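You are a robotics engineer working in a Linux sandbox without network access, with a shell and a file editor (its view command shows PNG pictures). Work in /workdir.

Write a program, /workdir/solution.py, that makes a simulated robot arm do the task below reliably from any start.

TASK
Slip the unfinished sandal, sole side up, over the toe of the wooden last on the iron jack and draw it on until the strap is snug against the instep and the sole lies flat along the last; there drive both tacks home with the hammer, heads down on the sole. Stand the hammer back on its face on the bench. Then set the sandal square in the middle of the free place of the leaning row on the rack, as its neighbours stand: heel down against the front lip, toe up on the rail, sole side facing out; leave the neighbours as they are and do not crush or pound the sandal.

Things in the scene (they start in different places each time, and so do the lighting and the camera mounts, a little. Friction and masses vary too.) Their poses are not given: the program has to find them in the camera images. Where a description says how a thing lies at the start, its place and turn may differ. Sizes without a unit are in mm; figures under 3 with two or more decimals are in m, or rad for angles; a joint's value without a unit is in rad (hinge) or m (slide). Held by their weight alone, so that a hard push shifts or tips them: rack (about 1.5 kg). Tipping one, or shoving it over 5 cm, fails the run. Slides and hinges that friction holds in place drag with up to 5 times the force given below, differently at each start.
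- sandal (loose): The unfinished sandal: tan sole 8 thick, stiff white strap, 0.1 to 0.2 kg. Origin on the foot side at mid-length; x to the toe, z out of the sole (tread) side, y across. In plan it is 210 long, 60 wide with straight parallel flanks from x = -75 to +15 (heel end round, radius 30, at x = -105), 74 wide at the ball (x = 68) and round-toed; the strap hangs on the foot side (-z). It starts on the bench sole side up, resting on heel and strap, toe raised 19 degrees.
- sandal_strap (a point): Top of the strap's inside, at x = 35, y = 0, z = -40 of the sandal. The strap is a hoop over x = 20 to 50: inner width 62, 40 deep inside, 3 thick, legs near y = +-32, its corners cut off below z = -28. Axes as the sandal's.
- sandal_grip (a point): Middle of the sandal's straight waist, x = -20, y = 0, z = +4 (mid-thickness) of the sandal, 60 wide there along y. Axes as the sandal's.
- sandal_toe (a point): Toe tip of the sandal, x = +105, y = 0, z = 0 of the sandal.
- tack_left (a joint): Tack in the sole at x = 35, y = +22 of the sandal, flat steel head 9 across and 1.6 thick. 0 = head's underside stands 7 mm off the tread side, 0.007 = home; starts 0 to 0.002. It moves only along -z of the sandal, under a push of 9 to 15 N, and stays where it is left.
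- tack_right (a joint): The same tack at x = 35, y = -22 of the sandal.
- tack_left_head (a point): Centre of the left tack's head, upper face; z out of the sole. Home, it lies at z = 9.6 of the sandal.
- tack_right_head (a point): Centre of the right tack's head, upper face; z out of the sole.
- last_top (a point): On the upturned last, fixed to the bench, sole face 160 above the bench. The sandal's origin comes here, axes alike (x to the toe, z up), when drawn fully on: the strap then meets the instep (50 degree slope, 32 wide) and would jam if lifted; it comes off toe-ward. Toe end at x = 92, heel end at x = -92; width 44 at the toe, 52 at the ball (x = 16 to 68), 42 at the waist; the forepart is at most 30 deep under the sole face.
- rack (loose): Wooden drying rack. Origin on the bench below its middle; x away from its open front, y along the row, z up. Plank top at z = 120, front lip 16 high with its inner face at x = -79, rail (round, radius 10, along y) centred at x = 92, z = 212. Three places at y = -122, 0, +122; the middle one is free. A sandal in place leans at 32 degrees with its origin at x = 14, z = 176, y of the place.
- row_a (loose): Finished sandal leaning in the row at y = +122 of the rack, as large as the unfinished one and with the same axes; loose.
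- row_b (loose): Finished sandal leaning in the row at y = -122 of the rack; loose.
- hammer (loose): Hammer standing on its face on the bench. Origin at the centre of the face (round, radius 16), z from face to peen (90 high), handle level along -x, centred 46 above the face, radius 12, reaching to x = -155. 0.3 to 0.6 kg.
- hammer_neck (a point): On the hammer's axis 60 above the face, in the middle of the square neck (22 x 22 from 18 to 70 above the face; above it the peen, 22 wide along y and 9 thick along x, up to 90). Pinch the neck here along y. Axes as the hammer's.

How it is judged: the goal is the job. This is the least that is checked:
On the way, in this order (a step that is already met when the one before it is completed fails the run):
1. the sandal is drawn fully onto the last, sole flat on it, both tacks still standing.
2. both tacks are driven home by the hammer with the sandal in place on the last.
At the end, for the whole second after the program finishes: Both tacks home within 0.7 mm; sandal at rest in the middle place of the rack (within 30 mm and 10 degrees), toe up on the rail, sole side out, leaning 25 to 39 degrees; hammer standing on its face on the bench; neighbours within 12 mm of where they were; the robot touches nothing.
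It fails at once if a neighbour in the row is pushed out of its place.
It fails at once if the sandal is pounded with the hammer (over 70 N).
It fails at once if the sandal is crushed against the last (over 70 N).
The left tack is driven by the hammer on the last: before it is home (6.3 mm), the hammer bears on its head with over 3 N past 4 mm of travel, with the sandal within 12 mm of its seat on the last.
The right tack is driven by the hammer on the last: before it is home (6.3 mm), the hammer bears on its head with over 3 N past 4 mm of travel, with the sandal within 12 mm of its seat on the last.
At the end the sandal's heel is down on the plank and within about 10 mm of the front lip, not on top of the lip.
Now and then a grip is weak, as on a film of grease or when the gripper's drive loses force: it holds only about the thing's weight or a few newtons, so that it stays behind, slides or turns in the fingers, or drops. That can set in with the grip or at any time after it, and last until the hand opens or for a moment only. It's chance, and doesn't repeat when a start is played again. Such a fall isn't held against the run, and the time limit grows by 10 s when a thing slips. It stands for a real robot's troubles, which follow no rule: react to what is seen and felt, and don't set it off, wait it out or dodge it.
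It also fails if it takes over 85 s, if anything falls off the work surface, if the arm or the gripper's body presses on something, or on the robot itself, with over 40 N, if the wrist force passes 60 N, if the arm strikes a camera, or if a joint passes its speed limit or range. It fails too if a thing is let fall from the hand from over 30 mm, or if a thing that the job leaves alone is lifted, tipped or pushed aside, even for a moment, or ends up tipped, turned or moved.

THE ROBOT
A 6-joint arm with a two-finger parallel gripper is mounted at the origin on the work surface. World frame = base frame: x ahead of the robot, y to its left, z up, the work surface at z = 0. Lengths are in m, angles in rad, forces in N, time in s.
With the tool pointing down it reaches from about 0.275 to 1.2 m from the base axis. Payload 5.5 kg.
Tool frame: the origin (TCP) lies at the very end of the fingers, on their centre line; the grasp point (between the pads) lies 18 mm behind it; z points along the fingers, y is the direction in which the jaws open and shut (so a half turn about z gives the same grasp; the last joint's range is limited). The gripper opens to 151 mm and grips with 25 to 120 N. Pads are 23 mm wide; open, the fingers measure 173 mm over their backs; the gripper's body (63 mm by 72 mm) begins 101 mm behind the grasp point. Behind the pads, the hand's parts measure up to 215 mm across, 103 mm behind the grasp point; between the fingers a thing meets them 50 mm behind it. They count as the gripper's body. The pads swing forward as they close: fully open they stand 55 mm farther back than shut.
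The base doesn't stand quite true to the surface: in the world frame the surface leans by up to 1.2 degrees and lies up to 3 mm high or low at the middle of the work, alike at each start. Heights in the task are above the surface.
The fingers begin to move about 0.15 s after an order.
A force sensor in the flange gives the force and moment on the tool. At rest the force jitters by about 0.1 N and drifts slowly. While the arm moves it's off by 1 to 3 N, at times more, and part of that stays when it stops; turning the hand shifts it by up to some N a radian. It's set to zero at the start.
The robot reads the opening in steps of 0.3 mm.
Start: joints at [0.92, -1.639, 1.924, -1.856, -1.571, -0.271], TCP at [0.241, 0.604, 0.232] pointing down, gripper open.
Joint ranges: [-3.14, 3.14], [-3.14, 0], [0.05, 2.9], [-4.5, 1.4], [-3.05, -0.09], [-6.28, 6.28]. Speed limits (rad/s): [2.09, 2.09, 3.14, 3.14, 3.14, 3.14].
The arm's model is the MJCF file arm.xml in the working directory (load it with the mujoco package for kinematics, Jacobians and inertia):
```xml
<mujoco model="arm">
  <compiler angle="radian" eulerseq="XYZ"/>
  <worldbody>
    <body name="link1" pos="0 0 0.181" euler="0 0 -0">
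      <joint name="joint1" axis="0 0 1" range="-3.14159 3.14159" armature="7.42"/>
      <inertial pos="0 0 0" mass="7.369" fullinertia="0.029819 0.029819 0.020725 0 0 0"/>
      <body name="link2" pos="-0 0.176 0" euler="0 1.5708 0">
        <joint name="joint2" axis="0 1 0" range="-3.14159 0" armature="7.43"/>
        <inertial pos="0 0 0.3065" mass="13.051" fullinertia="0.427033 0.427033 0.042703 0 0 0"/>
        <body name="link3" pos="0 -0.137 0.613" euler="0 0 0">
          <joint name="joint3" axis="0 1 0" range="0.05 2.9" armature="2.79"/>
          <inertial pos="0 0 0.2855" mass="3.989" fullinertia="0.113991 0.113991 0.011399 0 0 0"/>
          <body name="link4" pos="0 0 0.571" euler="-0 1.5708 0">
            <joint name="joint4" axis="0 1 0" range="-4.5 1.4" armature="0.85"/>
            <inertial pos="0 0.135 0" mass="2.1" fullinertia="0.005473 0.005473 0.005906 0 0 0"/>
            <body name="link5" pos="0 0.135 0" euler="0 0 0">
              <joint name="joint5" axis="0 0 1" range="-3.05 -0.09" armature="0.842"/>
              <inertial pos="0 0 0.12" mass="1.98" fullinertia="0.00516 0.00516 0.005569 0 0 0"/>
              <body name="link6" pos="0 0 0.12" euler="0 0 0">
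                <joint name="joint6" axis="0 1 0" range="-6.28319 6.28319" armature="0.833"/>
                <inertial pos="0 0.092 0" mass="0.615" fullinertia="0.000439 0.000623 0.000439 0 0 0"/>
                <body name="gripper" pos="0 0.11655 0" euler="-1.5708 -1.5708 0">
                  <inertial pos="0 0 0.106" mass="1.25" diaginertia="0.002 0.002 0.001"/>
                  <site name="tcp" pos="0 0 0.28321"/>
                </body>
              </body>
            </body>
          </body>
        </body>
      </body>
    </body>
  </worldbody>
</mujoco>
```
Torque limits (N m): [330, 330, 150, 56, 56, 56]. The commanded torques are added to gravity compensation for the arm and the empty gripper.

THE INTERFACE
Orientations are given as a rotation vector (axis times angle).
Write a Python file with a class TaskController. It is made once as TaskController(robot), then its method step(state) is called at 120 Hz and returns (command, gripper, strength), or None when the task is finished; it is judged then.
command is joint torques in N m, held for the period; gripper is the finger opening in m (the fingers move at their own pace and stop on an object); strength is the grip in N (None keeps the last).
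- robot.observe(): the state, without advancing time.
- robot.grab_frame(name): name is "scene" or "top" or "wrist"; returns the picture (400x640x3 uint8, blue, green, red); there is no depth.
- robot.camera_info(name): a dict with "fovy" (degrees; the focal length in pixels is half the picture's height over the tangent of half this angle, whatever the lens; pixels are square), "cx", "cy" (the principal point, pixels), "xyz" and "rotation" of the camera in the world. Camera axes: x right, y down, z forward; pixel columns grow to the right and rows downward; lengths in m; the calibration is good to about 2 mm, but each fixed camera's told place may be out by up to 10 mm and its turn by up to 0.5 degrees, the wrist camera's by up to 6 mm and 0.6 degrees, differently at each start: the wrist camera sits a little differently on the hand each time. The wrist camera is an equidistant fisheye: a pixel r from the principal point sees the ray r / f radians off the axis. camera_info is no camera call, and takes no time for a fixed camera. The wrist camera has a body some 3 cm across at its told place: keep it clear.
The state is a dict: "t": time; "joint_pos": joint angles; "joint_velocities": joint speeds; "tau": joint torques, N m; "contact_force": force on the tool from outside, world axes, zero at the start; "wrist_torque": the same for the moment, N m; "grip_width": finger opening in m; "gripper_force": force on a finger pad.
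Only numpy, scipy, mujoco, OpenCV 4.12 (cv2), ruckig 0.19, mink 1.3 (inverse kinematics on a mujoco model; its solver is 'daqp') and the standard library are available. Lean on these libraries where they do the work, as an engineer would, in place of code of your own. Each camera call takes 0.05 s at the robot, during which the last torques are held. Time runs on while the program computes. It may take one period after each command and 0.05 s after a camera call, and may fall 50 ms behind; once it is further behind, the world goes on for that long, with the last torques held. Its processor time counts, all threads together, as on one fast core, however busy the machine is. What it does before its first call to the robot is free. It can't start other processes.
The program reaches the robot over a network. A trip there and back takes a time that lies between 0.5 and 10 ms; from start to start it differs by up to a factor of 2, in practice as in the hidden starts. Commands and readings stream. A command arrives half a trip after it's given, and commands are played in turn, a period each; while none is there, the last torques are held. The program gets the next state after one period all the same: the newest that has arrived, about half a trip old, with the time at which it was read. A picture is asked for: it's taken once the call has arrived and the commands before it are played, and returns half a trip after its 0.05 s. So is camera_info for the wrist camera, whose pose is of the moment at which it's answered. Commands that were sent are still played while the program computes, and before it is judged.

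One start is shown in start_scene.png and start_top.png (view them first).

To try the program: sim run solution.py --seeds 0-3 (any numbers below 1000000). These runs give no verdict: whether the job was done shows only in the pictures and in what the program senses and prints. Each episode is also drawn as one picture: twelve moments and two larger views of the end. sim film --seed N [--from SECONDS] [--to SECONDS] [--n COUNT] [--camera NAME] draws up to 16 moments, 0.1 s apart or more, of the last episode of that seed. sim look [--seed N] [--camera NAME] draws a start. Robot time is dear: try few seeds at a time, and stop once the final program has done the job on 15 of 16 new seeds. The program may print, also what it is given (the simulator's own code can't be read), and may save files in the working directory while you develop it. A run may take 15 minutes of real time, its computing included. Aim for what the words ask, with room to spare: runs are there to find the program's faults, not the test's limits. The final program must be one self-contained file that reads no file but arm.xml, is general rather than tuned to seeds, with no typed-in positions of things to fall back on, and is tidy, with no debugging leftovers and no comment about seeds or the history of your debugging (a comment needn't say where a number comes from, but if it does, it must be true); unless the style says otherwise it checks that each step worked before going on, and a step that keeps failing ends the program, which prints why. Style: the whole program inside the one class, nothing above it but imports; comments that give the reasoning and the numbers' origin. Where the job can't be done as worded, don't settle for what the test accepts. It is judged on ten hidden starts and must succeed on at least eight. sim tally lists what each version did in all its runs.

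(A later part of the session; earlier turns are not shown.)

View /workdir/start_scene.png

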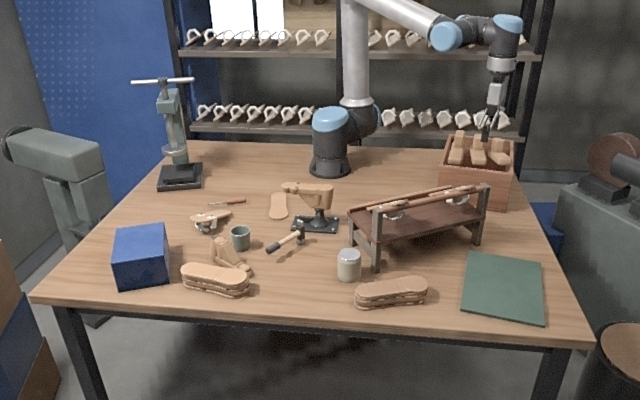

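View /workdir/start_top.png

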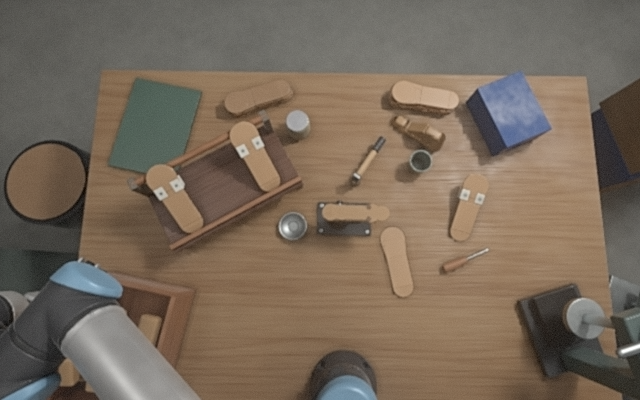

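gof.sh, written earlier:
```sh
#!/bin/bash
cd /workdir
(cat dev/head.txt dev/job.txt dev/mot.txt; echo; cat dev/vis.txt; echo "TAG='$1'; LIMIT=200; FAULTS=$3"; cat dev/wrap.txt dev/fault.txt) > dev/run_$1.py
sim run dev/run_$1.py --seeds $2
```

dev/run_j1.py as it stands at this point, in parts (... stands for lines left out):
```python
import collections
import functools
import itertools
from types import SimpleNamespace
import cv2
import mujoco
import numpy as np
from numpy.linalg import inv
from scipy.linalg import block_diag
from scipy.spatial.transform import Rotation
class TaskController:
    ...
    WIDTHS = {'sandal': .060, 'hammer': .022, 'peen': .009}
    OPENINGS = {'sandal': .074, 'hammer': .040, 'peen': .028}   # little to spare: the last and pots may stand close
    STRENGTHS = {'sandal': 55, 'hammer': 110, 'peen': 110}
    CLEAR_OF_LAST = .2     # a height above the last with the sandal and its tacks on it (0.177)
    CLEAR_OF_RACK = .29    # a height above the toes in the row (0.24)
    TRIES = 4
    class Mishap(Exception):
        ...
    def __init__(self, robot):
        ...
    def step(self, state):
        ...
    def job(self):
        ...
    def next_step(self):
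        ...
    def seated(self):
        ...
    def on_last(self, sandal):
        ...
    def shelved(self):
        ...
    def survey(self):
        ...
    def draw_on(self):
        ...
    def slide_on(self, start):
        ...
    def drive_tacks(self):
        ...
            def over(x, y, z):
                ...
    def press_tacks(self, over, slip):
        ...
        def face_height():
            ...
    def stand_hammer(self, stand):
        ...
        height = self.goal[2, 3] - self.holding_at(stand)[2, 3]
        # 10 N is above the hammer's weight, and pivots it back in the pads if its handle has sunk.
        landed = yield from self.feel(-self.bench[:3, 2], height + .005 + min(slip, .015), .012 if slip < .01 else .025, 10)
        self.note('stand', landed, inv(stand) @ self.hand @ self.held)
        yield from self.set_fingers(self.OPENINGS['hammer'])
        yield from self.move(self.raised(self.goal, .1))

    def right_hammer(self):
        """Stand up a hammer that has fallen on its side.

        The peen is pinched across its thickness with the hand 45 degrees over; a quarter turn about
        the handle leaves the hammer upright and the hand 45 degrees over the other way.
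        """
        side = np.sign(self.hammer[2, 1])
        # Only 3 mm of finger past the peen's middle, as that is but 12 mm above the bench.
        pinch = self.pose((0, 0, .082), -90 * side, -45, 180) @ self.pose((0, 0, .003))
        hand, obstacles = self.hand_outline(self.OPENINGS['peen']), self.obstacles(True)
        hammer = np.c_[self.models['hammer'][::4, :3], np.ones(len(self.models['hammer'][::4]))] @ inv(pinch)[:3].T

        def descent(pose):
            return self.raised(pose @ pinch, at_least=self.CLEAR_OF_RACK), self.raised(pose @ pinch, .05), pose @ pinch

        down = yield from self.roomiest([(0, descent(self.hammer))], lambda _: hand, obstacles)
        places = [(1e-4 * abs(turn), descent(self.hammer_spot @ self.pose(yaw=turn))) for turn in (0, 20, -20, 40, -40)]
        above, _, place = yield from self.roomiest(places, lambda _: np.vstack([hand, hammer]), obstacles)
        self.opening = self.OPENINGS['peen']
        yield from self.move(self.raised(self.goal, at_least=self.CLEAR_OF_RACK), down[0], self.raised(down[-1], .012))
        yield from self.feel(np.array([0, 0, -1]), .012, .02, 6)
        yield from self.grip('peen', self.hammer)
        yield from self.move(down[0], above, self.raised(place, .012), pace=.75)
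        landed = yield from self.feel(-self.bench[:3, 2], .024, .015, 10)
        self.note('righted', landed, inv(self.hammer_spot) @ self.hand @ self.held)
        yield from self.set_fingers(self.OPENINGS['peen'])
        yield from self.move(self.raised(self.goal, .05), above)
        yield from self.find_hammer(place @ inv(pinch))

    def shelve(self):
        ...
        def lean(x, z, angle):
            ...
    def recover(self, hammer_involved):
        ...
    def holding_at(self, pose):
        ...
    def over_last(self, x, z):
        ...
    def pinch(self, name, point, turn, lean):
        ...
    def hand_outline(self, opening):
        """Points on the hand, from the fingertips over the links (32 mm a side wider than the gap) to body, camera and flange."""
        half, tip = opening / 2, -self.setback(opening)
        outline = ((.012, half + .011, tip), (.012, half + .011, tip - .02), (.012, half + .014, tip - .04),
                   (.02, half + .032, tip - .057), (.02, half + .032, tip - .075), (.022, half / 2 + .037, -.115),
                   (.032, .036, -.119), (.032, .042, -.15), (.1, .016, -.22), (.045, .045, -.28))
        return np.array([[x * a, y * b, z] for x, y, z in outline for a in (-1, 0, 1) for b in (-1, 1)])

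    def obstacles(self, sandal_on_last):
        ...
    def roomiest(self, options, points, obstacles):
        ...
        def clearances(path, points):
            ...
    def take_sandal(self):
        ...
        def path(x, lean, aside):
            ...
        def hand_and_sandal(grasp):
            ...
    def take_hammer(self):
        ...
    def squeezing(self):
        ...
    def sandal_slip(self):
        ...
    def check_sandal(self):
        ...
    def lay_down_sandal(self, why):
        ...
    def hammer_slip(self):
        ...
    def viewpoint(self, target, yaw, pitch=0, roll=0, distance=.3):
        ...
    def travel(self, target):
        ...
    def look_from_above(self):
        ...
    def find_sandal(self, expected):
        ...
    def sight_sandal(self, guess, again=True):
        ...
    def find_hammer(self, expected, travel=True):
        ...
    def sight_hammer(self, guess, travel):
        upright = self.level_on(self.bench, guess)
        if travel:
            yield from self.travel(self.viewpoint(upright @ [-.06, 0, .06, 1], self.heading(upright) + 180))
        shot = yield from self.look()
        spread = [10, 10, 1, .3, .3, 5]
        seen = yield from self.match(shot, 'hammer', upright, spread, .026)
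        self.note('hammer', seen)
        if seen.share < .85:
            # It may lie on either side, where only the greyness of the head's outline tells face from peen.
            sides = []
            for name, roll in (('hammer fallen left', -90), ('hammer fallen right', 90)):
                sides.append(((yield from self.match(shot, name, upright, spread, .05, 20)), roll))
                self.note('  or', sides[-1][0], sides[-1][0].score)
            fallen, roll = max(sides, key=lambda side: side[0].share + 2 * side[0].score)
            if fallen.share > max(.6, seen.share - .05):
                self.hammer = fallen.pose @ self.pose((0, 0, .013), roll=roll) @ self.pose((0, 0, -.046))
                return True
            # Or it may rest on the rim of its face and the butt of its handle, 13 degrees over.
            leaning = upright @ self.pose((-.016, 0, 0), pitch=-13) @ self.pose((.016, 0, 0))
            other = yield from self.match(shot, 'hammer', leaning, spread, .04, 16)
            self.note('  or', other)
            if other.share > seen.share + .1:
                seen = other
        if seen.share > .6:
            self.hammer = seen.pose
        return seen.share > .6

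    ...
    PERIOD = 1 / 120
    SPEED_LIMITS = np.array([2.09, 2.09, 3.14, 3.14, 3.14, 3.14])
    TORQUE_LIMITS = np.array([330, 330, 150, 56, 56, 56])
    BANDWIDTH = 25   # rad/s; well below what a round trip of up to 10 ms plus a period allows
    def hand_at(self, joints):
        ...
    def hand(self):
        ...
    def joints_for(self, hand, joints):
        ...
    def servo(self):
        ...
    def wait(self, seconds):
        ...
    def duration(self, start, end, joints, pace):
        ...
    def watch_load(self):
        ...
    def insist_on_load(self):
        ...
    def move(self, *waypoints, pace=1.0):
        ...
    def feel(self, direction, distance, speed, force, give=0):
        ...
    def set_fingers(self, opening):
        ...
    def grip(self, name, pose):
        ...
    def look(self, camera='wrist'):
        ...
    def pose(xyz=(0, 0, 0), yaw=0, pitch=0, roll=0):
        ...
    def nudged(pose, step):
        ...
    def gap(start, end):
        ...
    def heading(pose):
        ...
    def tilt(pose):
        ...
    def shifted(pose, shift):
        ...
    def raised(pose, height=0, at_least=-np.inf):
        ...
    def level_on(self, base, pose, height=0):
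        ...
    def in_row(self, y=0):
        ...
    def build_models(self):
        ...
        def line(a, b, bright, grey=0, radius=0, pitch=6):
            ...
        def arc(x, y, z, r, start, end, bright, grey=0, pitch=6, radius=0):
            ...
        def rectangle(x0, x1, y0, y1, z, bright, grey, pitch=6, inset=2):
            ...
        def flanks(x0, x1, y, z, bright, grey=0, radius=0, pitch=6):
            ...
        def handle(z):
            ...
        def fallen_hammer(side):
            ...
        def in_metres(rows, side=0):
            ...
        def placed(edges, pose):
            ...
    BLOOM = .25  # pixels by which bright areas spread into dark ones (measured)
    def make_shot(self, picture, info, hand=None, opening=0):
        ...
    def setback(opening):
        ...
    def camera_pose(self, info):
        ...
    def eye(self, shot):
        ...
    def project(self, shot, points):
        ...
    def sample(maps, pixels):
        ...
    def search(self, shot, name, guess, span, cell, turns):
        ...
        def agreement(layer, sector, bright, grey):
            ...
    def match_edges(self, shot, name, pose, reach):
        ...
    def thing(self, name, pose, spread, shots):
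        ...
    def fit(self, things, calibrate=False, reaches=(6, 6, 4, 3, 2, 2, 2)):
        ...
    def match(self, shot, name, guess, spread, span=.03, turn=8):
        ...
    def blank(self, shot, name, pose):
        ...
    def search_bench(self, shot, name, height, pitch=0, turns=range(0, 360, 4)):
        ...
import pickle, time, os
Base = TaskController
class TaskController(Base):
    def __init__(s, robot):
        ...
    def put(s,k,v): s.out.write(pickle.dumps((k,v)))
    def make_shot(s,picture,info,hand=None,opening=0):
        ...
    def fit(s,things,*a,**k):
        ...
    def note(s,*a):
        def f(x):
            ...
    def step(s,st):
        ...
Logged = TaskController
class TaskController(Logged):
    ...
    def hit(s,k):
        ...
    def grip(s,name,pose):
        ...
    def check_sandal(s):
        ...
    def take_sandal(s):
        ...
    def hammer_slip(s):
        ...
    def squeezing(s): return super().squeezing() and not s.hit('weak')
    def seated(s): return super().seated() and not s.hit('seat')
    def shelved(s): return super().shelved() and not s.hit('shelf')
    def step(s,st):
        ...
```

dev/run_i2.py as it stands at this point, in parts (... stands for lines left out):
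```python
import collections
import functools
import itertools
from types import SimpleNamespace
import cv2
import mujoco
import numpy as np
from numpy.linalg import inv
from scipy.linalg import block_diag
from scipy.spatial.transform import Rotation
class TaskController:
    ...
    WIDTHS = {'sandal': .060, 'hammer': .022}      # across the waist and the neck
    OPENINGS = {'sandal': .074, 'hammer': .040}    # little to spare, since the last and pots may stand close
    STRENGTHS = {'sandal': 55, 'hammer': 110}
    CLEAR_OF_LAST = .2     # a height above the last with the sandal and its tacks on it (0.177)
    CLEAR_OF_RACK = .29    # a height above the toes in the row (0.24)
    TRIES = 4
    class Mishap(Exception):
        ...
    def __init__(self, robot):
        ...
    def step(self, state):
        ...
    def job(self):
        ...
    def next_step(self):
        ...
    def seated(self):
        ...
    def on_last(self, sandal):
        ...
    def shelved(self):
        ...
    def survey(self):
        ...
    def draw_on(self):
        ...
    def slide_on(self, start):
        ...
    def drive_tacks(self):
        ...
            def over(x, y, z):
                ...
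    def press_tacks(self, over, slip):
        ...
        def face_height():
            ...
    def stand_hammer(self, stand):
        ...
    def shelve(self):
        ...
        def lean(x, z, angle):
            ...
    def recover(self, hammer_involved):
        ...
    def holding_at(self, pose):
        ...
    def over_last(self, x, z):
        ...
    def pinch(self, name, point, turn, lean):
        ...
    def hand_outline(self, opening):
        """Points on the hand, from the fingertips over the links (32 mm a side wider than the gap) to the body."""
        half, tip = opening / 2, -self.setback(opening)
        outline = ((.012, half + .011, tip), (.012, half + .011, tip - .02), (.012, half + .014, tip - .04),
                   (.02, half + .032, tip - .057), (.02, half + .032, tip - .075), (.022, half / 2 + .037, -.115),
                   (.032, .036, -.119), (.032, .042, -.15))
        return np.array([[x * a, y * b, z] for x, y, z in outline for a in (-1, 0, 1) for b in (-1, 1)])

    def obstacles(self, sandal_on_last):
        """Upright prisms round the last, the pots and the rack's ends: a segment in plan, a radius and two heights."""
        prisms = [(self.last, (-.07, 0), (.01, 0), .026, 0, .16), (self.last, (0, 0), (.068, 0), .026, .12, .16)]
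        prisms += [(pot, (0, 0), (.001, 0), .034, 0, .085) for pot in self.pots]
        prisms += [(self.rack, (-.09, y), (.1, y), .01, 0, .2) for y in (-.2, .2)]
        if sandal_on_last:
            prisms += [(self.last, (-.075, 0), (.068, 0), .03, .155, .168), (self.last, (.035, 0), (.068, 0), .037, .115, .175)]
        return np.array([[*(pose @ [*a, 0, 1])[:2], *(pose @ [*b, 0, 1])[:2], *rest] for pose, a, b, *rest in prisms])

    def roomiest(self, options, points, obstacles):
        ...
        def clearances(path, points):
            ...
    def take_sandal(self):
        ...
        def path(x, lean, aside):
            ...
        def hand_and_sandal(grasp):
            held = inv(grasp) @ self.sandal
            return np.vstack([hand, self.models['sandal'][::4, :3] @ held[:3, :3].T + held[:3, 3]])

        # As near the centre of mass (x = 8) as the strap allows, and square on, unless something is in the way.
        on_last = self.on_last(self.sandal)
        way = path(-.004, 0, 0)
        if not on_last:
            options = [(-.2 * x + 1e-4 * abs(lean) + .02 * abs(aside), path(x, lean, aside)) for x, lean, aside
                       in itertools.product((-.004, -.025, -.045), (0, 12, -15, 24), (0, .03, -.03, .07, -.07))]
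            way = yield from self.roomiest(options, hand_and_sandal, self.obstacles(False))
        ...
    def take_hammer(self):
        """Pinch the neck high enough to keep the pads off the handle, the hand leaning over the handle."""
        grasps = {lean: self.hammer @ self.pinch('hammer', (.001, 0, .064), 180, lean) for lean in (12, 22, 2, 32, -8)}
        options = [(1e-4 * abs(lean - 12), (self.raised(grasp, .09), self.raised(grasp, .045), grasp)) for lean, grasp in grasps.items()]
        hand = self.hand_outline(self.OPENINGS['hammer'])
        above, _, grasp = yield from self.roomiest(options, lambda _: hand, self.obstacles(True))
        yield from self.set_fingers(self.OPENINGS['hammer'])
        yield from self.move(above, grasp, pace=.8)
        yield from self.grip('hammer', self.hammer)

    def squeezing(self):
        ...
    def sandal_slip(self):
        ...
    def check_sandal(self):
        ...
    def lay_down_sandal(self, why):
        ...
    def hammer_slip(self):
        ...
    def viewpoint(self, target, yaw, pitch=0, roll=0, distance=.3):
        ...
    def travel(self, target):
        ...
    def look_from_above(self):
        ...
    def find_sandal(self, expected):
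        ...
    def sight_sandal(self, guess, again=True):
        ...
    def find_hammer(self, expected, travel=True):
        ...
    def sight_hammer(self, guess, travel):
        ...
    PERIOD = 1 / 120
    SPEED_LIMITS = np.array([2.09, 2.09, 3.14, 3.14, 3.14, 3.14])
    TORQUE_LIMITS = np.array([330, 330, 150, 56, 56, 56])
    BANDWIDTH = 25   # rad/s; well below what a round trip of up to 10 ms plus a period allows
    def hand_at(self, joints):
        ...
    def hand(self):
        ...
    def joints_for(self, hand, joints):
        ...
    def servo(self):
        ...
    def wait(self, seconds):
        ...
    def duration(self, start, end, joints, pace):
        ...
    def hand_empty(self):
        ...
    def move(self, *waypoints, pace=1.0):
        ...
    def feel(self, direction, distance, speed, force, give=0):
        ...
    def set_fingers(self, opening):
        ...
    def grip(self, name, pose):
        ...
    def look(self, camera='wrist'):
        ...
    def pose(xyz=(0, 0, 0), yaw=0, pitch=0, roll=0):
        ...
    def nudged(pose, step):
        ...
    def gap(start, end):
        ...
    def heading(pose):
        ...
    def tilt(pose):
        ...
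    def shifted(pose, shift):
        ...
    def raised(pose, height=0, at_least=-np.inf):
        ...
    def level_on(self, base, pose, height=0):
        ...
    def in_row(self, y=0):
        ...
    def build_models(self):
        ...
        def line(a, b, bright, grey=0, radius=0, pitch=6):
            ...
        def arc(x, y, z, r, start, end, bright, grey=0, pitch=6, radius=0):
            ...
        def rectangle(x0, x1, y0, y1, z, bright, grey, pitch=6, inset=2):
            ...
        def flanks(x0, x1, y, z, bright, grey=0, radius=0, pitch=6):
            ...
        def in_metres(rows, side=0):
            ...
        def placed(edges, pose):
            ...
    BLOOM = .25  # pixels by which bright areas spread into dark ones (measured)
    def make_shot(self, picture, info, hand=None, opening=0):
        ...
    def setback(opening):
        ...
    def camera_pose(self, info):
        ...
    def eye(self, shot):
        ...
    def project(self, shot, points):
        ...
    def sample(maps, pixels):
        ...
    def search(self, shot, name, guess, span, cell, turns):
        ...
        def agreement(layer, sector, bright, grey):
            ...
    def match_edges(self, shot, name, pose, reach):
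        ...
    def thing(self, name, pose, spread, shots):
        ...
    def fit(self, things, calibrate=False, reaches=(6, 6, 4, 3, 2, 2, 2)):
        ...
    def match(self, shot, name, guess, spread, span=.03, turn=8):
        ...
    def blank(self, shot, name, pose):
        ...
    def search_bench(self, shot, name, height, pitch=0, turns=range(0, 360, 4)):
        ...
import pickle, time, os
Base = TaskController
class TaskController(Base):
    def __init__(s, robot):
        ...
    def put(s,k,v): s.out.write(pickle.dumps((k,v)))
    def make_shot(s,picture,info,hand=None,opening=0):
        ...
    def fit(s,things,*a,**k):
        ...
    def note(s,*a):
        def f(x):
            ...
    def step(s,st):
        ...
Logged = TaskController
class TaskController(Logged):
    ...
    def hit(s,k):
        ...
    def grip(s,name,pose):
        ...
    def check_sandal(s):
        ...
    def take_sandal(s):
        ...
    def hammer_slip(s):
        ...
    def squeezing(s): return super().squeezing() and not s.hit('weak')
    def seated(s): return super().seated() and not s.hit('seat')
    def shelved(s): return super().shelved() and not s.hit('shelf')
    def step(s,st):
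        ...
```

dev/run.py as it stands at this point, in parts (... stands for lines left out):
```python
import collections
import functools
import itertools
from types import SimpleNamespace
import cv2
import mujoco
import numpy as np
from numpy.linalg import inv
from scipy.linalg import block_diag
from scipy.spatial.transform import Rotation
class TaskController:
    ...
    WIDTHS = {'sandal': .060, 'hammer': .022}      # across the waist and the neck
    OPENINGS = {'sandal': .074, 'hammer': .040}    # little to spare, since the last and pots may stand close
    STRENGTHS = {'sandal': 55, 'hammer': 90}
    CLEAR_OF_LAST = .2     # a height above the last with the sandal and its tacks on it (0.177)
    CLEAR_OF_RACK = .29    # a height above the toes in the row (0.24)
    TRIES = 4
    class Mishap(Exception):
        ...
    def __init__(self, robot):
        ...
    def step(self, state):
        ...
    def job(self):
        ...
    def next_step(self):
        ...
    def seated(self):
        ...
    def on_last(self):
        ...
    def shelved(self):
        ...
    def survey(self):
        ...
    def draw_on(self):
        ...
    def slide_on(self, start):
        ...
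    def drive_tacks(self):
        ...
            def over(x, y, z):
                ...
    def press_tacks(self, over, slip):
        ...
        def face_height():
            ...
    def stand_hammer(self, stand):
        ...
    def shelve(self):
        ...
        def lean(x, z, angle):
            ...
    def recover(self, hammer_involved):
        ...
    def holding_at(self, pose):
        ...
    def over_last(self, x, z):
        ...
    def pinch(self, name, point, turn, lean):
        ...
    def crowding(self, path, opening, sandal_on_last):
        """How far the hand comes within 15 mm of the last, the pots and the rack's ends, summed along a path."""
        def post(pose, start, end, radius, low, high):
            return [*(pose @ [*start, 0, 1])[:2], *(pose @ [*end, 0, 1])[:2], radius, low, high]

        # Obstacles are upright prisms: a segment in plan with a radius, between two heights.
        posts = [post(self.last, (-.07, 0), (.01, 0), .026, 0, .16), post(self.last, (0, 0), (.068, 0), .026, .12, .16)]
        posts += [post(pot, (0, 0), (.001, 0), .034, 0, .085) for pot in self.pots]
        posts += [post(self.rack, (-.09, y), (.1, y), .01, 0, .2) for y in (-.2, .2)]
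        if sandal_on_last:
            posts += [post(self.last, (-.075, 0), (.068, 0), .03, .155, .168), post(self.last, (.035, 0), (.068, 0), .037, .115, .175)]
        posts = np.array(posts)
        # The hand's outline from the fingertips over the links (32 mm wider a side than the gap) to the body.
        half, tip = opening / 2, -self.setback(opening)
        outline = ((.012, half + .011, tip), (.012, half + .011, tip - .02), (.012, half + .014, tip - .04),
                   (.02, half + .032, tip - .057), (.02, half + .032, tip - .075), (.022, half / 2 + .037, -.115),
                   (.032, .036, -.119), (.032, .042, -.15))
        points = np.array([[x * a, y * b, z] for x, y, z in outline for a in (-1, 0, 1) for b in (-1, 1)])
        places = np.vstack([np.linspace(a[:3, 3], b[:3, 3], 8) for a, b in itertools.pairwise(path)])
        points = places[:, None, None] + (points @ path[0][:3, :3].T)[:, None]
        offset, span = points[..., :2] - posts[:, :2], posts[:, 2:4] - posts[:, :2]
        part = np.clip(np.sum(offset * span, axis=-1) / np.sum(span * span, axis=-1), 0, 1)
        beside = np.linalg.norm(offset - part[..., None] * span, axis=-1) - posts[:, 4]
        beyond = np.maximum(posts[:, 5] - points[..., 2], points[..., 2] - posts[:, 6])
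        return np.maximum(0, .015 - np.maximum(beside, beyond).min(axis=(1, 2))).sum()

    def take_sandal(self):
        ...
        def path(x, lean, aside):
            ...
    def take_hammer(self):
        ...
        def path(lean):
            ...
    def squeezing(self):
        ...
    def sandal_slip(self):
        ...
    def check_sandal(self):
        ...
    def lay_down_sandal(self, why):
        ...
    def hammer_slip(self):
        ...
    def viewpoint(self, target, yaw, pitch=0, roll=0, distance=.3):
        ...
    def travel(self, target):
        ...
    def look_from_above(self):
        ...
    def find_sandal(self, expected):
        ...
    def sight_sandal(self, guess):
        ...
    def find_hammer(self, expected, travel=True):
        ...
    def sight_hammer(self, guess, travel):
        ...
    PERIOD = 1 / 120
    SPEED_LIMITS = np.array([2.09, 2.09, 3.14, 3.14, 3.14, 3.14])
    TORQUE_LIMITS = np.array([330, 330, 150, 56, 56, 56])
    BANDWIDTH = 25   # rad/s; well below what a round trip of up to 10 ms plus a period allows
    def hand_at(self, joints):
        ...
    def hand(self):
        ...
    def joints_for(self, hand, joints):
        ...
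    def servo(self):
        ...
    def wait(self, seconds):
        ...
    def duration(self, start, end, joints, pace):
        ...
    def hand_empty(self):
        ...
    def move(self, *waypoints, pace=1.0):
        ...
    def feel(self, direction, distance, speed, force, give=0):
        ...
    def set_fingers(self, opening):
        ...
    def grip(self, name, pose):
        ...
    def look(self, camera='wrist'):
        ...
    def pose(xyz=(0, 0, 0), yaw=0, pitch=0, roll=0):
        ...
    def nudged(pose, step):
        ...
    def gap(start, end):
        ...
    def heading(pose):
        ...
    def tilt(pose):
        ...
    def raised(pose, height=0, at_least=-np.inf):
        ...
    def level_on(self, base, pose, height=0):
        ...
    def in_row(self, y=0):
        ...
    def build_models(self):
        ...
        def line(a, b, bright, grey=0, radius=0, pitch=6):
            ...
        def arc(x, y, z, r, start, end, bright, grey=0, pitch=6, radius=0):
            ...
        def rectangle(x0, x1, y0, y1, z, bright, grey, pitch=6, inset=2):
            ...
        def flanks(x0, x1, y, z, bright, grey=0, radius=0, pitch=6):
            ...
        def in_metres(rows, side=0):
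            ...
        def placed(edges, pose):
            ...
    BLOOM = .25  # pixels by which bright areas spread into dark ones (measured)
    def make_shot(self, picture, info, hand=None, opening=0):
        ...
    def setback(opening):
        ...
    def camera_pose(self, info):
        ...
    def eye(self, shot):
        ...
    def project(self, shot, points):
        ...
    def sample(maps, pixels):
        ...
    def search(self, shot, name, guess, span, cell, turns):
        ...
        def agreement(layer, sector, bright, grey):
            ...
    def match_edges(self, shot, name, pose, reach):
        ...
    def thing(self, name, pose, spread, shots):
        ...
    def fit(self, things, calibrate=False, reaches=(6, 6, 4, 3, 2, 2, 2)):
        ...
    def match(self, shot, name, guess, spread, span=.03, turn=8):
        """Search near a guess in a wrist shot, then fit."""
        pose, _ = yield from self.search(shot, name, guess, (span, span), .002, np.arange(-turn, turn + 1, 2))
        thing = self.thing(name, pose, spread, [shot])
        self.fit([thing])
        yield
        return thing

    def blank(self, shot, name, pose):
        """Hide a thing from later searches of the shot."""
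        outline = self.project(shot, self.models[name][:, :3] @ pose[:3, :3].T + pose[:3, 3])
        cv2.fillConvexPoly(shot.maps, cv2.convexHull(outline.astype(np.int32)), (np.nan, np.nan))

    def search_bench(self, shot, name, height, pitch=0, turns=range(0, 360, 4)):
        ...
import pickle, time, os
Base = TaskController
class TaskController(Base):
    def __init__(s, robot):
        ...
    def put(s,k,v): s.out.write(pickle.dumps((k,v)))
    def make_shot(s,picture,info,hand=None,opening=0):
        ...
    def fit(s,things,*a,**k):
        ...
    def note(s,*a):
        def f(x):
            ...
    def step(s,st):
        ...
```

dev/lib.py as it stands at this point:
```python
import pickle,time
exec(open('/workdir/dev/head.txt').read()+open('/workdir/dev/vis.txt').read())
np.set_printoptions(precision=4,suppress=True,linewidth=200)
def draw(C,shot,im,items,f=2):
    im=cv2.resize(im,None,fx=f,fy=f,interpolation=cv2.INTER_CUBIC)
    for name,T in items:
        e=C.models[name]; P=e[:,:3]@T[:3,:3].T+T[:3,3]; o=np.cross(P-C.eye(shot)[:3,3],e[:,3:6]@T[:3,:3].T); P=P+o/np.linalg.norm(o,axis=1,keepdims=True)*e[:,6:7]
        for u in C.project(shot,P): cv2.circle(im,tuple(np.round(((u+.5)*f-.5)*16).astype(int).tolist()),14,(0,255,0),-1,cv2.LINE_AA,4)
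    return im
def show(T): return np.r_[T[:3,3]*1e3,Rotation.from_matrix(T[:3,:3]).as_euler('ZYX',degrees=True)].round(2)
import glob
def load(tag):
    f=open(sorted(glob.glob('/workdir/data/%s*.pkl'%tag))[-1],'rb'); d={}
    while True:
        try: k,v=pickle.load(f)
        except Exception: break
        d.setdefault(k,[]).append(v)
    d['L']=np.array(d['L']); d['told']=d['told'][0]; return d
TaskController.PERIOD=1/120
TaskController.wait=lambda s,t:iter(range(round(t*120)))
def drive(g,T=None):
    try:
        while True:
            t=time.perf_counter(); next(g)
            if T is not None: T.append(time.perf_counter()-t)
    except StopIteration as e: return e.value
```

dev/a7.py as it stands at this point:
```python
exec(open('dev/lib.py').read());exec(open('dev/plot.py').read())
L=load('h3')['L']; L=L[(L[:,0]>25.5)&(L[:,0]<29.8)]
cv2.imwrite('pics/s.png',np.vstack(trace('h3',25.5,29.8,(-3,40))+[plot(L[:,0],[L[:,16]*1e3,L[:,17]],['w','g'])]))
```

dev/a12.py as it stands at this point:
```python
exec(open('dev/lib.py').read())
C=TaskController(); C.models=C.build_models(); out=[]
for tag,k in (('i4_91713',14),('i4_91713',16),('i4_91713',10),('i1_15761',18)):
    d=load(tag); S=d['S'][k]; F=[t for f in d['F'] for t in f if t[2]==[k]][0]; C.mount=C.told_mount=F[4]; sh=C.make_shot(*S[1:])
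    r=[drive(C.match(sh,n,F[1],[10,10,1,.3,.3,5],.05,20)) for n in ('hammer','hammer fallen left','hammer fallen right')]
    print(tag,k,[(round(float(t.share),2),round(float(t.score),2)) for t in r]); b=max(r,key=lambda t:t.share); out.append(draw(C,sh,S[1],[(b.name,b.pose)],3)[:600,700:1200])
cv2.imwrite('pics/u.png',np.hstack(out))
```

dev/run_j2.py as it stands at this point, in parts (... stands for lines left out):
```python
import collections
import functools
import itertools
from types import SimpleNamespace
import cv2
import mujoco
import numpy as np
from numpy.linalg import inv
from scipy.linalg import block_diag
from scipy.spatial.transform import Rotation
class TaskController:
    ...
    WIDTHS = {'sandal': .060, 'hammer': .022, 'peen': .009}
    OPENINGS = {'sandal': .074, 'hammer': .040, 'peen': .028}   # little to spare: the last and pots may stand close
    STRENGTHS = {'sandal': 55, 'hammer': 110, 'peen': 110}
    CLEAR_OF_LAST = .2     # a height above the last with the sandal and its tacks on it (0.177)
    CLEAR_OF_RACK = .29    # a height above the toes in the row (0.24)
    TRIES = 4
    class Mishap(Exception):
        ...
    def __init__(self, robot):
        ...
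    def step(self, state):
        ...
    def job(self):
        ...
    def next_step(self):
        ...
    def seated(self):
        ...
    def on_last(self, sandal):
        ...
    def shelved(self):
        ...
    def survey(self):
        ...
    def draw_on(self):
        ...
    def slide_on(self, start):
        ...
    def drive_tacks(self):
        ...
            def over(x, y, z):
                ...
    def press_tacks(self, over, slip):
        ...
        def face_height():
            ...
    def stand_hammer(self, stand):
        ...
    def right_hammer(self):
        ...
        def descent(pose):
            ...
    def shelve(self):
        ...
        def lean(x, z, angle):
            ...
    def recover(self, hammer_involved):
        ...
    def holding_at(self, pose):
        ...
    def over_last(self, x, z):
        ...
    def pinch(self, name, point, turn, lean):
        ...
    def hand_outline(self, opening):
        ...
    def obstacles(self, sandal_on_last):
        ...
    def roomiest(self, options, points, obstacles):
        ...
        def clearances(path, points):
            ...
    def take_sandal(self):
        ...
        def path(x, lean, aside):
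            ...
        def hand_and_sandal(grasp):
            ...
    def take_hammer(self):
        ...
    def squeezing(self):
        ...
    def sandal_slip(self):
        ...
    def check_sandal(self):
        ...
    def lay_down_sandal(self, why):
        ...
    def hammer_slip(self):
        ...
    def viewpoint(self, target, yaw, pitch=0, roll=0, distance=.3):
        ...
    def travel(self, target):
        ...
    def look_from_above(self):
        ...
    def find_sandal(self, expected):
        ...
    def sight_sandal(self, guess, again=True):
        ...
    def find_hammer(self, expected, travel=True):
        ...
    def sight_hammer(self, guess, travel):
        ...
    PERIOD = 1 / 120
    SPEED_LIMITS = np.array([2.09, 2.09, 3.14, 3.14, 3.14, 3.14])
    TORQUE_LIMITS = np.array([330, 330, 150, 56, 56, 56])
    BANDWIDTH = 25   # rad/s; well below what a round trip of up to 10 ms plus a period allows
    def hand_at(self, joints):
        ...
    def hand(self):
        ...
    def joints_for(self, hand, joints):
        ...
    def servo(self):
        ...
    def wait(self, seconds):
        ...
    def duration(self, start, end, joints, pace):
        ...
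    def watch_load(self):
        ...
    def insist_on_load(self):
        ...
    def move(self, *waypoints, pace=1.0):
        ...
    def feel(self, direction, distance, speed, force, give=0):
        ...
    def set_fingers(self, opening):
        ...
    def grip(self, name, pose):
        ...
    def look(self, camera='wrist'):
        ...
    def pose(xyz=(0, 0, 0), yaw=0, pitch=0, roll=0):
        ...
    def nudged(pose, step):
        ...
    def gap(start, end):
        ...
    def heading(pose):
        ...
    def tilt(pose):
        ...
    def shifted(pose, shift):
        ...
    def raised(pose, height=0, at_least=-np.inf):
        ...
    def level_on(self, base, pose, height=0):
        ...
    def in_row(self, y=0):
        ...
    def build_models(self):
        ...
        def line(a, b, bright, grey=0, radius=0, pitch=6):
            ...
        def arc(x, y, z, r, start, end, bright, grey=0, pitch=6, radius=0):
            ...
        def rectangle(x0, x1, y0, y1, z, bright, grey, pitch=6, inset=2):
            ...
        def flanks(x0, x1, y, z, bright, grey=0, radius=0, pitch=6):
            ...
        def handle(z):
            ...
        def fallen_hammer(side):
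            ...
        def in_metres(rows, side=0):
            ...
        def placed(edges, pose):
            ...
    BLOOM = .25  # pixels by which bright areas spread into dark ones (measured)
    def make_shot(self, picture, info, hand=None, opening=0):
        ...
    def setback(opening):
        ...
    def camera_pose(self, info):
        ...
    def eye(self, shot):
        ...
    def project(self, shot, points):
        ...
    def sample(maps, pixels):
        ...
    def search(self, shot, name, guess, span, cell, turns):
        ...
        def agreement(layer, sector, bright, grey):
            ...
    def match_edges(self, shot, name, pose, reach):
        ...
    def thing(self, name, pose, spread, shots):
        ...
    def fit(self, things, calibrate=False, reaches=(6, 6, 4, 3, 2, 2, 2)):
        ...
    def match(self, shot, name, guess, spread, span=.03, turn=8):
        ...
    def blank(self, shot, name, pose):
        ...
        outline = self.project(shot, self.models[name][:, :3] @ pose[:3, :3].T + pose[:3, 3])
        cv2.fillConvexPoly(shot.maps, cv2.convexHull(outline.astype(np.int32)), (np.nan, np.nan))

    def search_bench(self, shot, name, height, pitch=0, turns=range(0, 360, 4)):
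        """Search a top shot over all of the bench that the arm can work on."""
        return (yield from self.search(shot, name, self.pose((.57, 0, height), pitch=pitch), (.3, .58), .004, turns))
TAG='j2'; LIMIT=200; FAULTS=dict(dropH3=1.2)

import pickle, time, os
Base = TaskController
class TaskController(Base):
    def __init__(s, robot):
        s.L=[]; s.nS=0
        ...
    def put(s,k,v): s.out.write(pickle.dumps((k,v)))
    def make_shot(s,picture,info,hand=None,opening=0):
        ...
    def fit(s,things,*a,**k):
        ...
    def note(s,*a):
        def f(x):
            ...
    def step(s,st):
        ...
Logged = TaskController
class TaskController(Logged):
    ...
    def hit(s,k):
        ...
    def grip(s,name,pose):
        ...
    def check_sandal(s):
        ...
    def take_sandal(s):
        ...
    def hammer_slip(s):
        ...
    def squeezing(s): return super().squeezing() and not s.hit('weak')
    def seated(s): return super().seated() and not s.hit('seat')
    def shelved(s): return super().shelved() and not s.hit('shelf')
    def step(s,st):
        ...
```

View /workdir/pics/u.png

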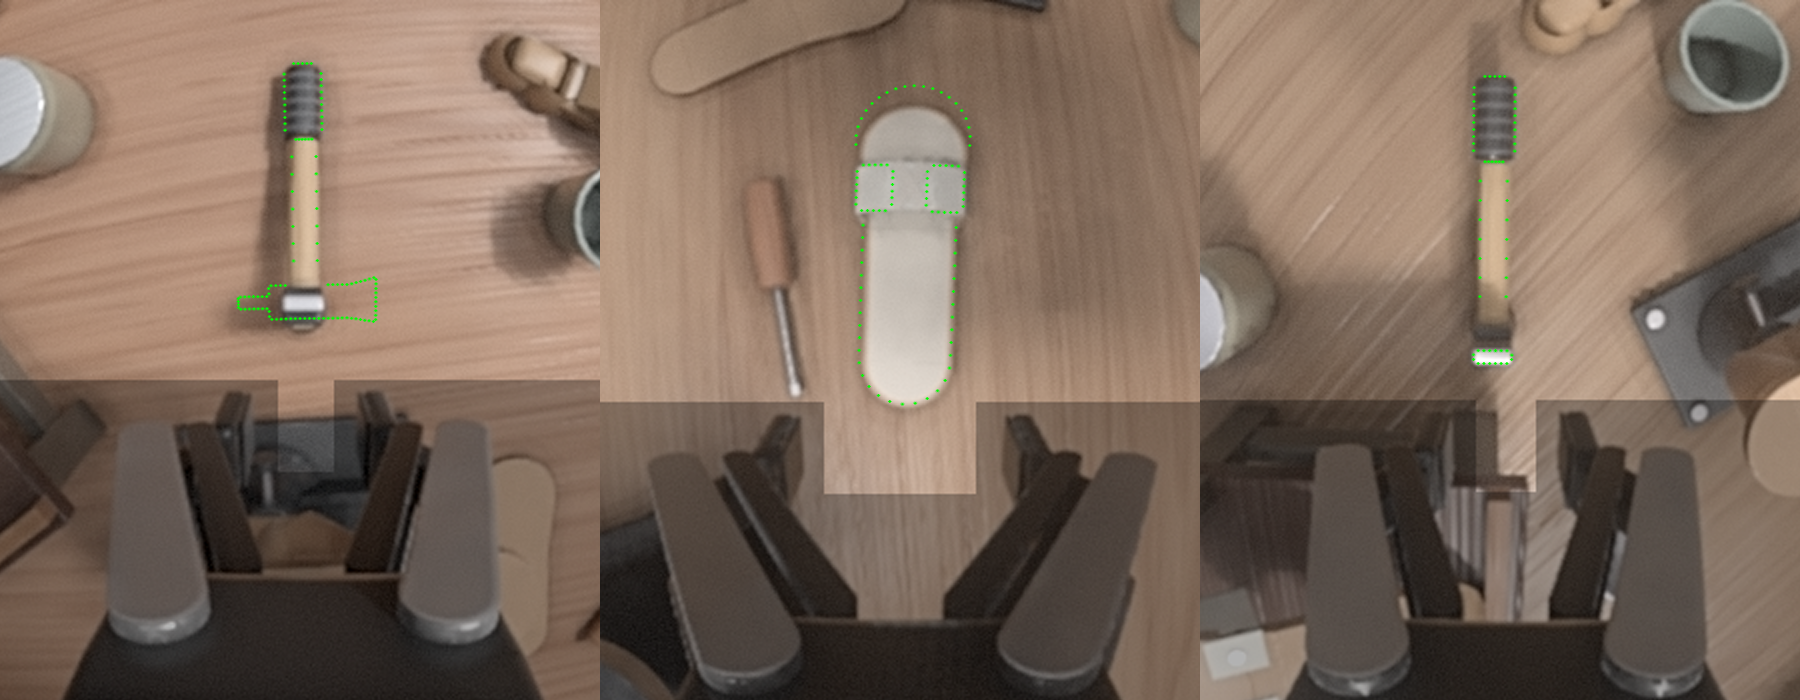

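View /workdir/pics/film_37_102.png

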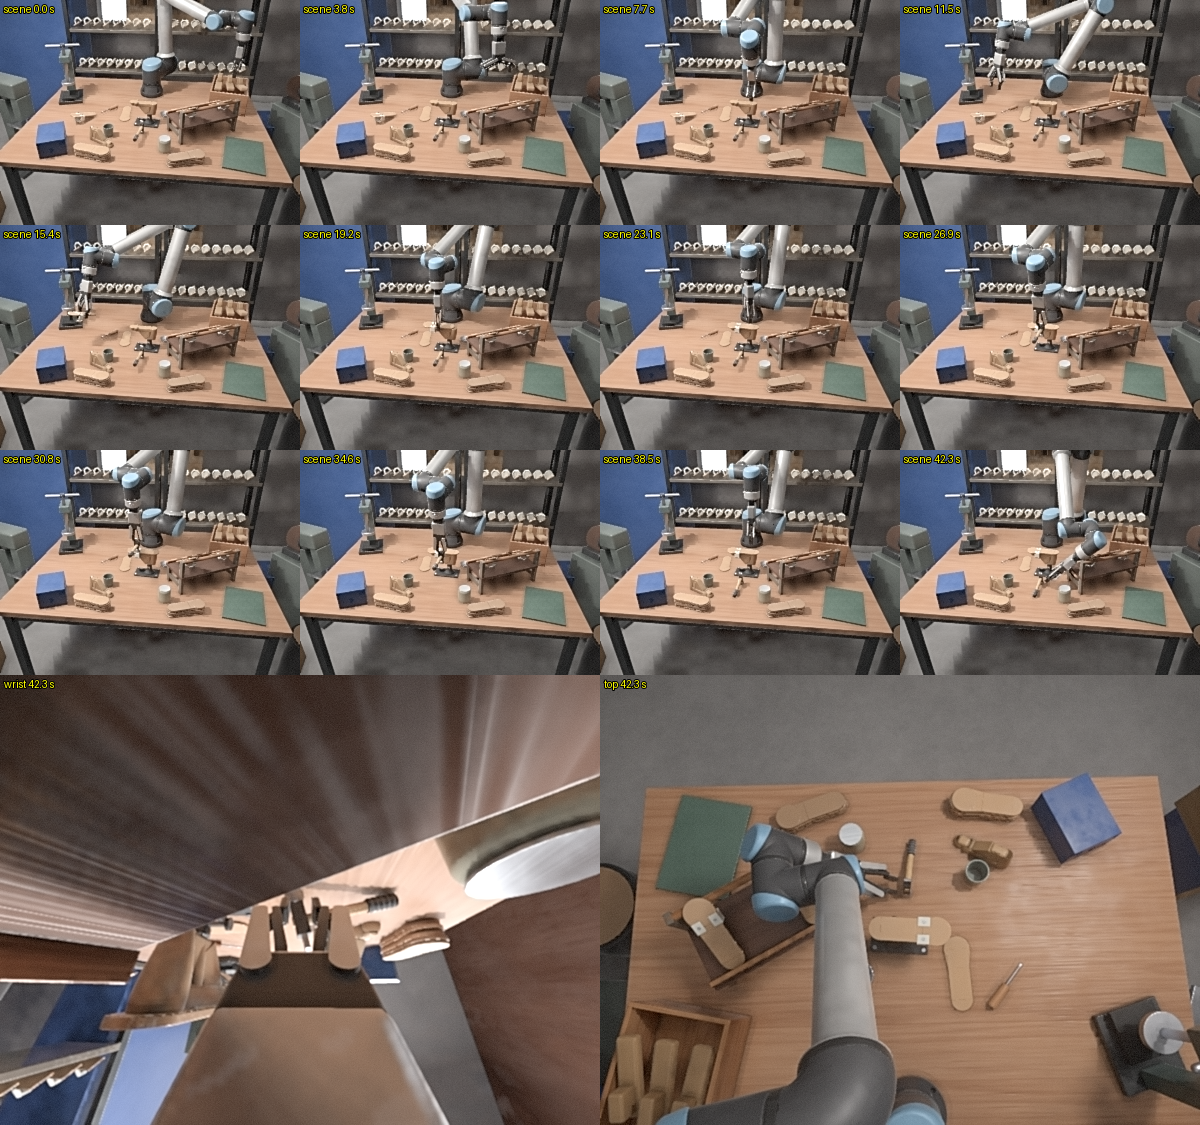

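```bash
cd /workdir; python3 - <<'E'
def sub(s,a,b):
    assert a in s,a
    return s.replace(a,b)
s=open('dev/job.txt').read()
a=s.index("        spread = [10, 10, 1, .3, .3, 5]")
s=s[:a]+'''        seen = yield from self.match(shot, 'hammer', upright, [10, 10, 1, .3, .3, 5], .026)
        merit, pose = seen.share + 2 * seen.score + .1, seen.pose
        self.note('hammer', seen, seen.score)
        if min(seen.share, seen.score) < .8:
            # It may rest on the rim of its face and the butt of its handle, 13 degrees over, or lie on
            # either side. The handle fits all of these; the search's score tells their heads apart.
            rests = [('hammer', upright @ self.pose((-.016, 0, 0), pitch=-13) @ self.pose((.016, 0, 0)), np.eye(4))]
            rests += [(name, upright, self.pose((0, 0, .013), roll=roll) @ self.pose((0, 0, -.046)))
                      for name, roll in (('hammer fallen left', -90), ('hammer fallen right', 90))]
            for name, start, hammer_in_model in rests:
                other = yield from self.match(shot, name, start, seen.spread, .05, 20)
                self.note('  or', other, other.score)
                if other.share + 2 * other.score > merit:
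                    seen, merit, pose = other, other.share + 2 * other.score, other.pose @ hammer_in_model
        found = min(seen.share, seen.score) > .55
        if found:
            self.hammer = pose
        return found

'''
a=s.index("    def right_hammer(self):"); b=s.index("        self.opening = self.OPENINGS['peen']")
s=s[:a]+'''    def right_hammer(self):
        """Stand up a hammer that has fallen on its side.

        The peen is pinched across its thickness with the hand about 45 degrees over; a quarter turn
        about the handle leaves the hammer upright and the hand as far over the other way.
        """
        def descent(hand):
            return self.raised(hand, at_least=self.CLEAR_OF_RACK), self.raised(hand, .05), hand

        # Only 3 mm of finger past the peen's middle, as that is but 13 mm above the bench.
        turn = -90 * np.sign(self.hammer[2, 1])
        options = [(1e-3 * (lean - 45), descent(self.hammer @ self.pose((0, 0, .082), turn, -lean, 180) @ self.pose((0, 0, .003))))
                   for lean in (45, 55, 65)]
        hand, obstacles = self.hand_outline(self.OPENINGS['peen']), self.obstacles(for_hammer=True)
        down = yield from self.roomiest(options, lambda _: hand, obstacles)
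        pinch = inv(self.hammer) @ down[-1]
        with_hammer = np.vstack([hand, self.outline('hammer', inv(pinch))])
        options = [(1e-4 * abs(yaw), descent(self.hammer_spot @ self.pose(yaw=yaw) @ pinch)) for yaw in (0, 20, -20, 40, -40)]
        above, _, place = yield from self.roomiest(options, lambda _: with_hammer, obstacles)
'''+s[b:]
s=sub(s,'''    def obstacles(self, sandal_on_last):
        """Upright prisms round the last, the pots and the rack's ends: a segment in plan, a radius and two heights."""''','''    def obstacles(self, for_hammer):
        """Upright prisms round the last, the pots and the rack: a segment in plan, a radius and two heights.

        For the hammer, the sandal on the last and the whole of the row are in the way too.
        """''')
s=sub(s,"""        if sandal_on_last:
""","""        if for_hammer:
            prisms += [(self.rack, (x, -.16), (x, .16), .04, 0, top) for x, top in ((-.055, .17), (.01, .21), (.07, .245))]
""")
s=s.replace("self.obstacles(True)","self.obstacles(for_hammer=True)").replace("self.obstacles(False)","self.obstacles(for_hammer=False)")
s=sub(s,"(.045, .045, -.28))","(.045, .045, -.28), (.06, .06, -.38))").replace("to body, camera and flange.","to body, camera and wrist.")
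s=sub(s,"""            held = inv(grasp) @ self.sandal
            return np.vstack([hand, self.models['sandal'][::4, :3] @ held[:3, :3].T + held[:3, 3]])""","""            return np.vstack([hand, self.outline('sandal', inv(grasp) @ self.sandal)[::4]])""")
open('dev/job.txt','w').write(s)
s=open('dev/vis.txt').read()
s=sub(s,'''    def blank(self''','''    def outline(self, name, pose):
        return self.models[name][:, :3] @ pose[:3, :3].T + pose[:3, 3]

    def blank(self''')
s=sub(s,"        outline = self.project(shot, self.models[name][:, :3] @ pose[:3, :3].T + pose[:3, 3])\n","        outline = self.project(shot, self.outline(name, pose))\n")
open('dev/vis.txt','w').write(s)
E
cat > dev/a13.py <<'E'
exec(open('dev/lib.py').read()); import os
C=TaskController(); C.models=C.build_models(); R=[]
for f in sorted(glob.glob('data/[fghij]*.pkl')):
    tag=os.path.basename(f)[:-4]; d=load(tag); done=set()
    for F in d.get('F',[]):
        x=F[0]
        if x[0]=='hammer' and x[2][0] not in done:
            k=x[2][0]; done.add(k); C.mount=C.told_mount=x[4]; sh=C.make_shot(*d['S'][k][1:]); up=x[1]
            lean=up@C.pose((-.016,0,0),pitch=-13)@C.pose((.016,0,0))
            r=[drive(C.match(sh,n,g,[10,10,1,.3,.3,5],sp,t)) for n,g,sp,t in (('hammer',up,.026,8),('hammer',lean,.05,20),('hammer fallen left',up,.05,20),('hammer fallen right',up,.05,20))]
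            m=np.array([t.share+2*t.score for t in r])+[.1,0,0,0]; R.append((np.sort(m)[-1]-np.sort(m)[-2],tag,k,int(m.argmax()),m.round(2),round(float(r[m.argmax()].share),2),round(float(r[m.argmax()].score),2)))
for r in R:
    if r[3] or r[0]<.35 or min(r[5:])<.75: print(*r[1:])
print(len(R))
E
python3 dev/a13.py; dev/gof.sh k1 102 "dict(dropH3=1.2)"; dev/gof.sh k2 105 "dict(dropH1=.5)";  for t in k1 k2; do echo == $t; grep -A16 FAULT data/${t}_*.txt | cut -c1-150; done
```

```text
g_91713 15 0 [2.32 2.01 0.93 0.89] 0.95 0.63
h3_00992 13 0 [2.68 2.34 1.36 1.23] 0.9 0.84
i4_91713 12 3 [0.96 0.91 1.05 1.11] 0.45 0.33
i4_91713 14 2 [2.1  2.14 2.47 2.19] 0.77 0.85
i4_91713 16 2 [1.94 2.18 2.48 2.17] 0.77 0.86
i4_91713 17 2 [1.94 2.13 2.48 2.18] 0.76 0.86
i4_91713 19 2 [1.97 2.13 2.46 2.12] 0.76 0.85
i4_91713 20 2 [1.97 2.15 2.48 2.1 ] 0.75 0.87
i4_91713 22 2 [1.98 2.14 2.43 2.08] 0.7 0.86
i4_91713 23 2 [1.97 2.1  2.46 2.12] 0.75 0.85
j1_91713 12 2 [0.88 0.72 1.   0.88] 0.38 0.31
j1_91713 14 2 [2.01 2.16 2.46 2.21] 0.75 0.85
j2_27337 15 1 [2.06 2.62 1.47 1.52] 0.87 0.88
57
seed 102: ran (60.39 s)
  peaks (forces smoothed over 0.04 s; joint_speed as a share of its limit): {'wrist_N': 19.7, 'joint_speed': 0.7}
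  printed:
    tag k1_27337
    35.5 s, drive_tacks: the hammer is out of the fingers; looking again.
    Done at 59.1 s.
seed 102 drawn, picture: /workdir/pics/film_39_102.png
1 run
seed 105: ran (68.13 s)
  peaks (forces smoothed over 0.04 s; joint_speed as a share of its limit): {'wrist_N': 19.76, 'joint_speed': 0.71}
  printed:
    tag k2_00992
    28.4 s, drive_tacks: the hammer is out of the fingers; looking again.
    Done at 66.8 s.
seed 105 drawn, picture: /workdir/pics/film_40_105.png
1 run
== k1
33.6 w18.1 g111 FAULT dropH
35.3 w21.7 g0 hammer in hand held hammer [592.2 -1.4 46.2 170.8 1.1 0.0] q=0.31 #14 [0.0008 0.0011 0.0022]
37.0 w40.1 g0 hammer hammer [607.1 -6.2 -5.8 173.5 1.0 -0.3] q=0.56 #15 0.6799
37.0 w40.1 g0   or hammer [600.7 -4.4 -2.2 172.8 -12.0 -0.3] q=0.89 #15 0.8729
37.0 w40.1 g0   or hammer fallen left [605.5 -6.4 -6.0 173.3 0.9 -0.3] q=0.57 #15 0.4593
37.1 w40.1 g0   or hammer fallen right [610.0 -6.6 -5.8 173.2 0.9 -0.3] q=0.62 #15 0.4654
38.8 w74.0 g0 sandal sandal [471.5 -7.3 153.7 -94.5 0.7 1.5] q=0.98 #16
40.5 w40.1 g0 hammer hammer [613.2 -6.7 -5.8 173.1 0.9 -0.3] q=0.64 #17 0.6786
40.5 w40.1 g0   or hammer [600.8 -4.5 -2.1 172.8 -12.0 -0.3] q=0.97 #17 0.8936
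40.5 w40.1 g0   or hammer fallen left [604.8 -4.8 -5.8 172.6 0.9 -0.3] q=0.48 #17 0.4641
40.6 w40.1 g0   or hammer fallen right [609.9 -6.6 -5.9 173.1 0.9 -0.3] q=0.52 #17 0.4776
40.6 w40.1 g0 room 0 0.08641 [-11.0 130.5 -113.7 86.9 25.5 179.4] [4.9 0.0 45.7 180.0 12.0 180.0]
42.9 w18.1 g111 hammer in hand held hammer [599.1 -4.9 13.9 173.6 -11.9 -0.6] q=0.70 #18 [ 0.0019 -0.0008  0.0012]
43.2 w18.1 g111 hammer in hand held hammer [599.2 -5.0 14.0 173.7 -11.9 -0.6] q=0.67 #19 [ 0.0019 -0.0009  0.0013]
44.4 w18.1 g113 stand True [-0.2 -0.0 0.6 0.0 0.0 0.0]
45.5 w40.1 g0 hammer hammer [599.4 -5.2 -5.7 173.4 1.0 -0.2] q=0.92 #20 0.869
47.4 w74.0 g0 sandal sandal [471.5 -7.2 153.7 -94.4 0.7 1.8] q=0.98 #21
== k2
27.0 w18.1 g111 FAULT dropH
29.6 w40.1 g0 hammer hammer [528.5 -36.5 -2.7 171.6 1.2 -0.0] q=0.30 #12 0.3308
29.6 w40.1 g0   or hammer [554.1 -21.3 -0.1 161.6 -11.9 0.2] q=0.28 #12 0.3193
29.7 w40.1 g0   or hammer fallen left [516.3 -53.5 -3.2 175.9 1.1 -0.0] q=0.33 #12 0.3113
29.7 w40.1 g0   or hammer fallen right [535.9 -35.4 -3.4 172.5 1.1 -0.1] q=0.38 #12 0.3252
35.0 w40.1 g0 hammer hammer [669.8 -54.7 -1.0 -179.7 1.0 -0.1] q=0.95 #14 0.9112
37.2 w74.0 g0 sandal sandal [510.3 -24.0 157.0 -89.6 0.7 0.8] q=1.00 #15
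37.2 w74.0 g0 seated? [0.0 0.2 0.6 -0.3 0.7 -0.4]
39.5 w40.1 g0 hammer hammer [669.6 -55.0 -1.1 -179.6 1.0 -0.1] q=0.95 #16 0.9367
39.5 w40.1 g0 room 0 0.04397 [33.6 151.8 -114.2 89.9 11.7 179.3] [4.9 0.0 45.7 180.0 12.0 180.0]
41.7 w18.1 g111 hammer in hand held hammer [668.8 -53.4 14.1 179.8 1.0 0.2] q=0.91 #17 [ 0.0006 -0.0005  0.0007]
43.3 w18.1 g111 hammer in hand held hammer [509.0 -17.4 207.0 179.7 1.2 0.3] q=0.91 #18 [ 0.0005 -0.0004  0.0008]
44.4 w18.1 g113 sole 0.007307
46.4 w18.1 g115 tack True 0.001144
48.3 w18.1 g115 tack True 0.001167
48.8 w18.1 g112 hammer in hand held hammer [490.6 -57.6 190.3 179.7 1.3 0.3] q=0.84 #19 [ 0.0005 -0.0004  0.0012]
50.6 w18.1 g112 hammer in hand held hammer [669.1 -53.6 50.6 179.8 1.2 0.2] q=0.96 #20 [ 0.0005 -0.0003  0.001 ]
```

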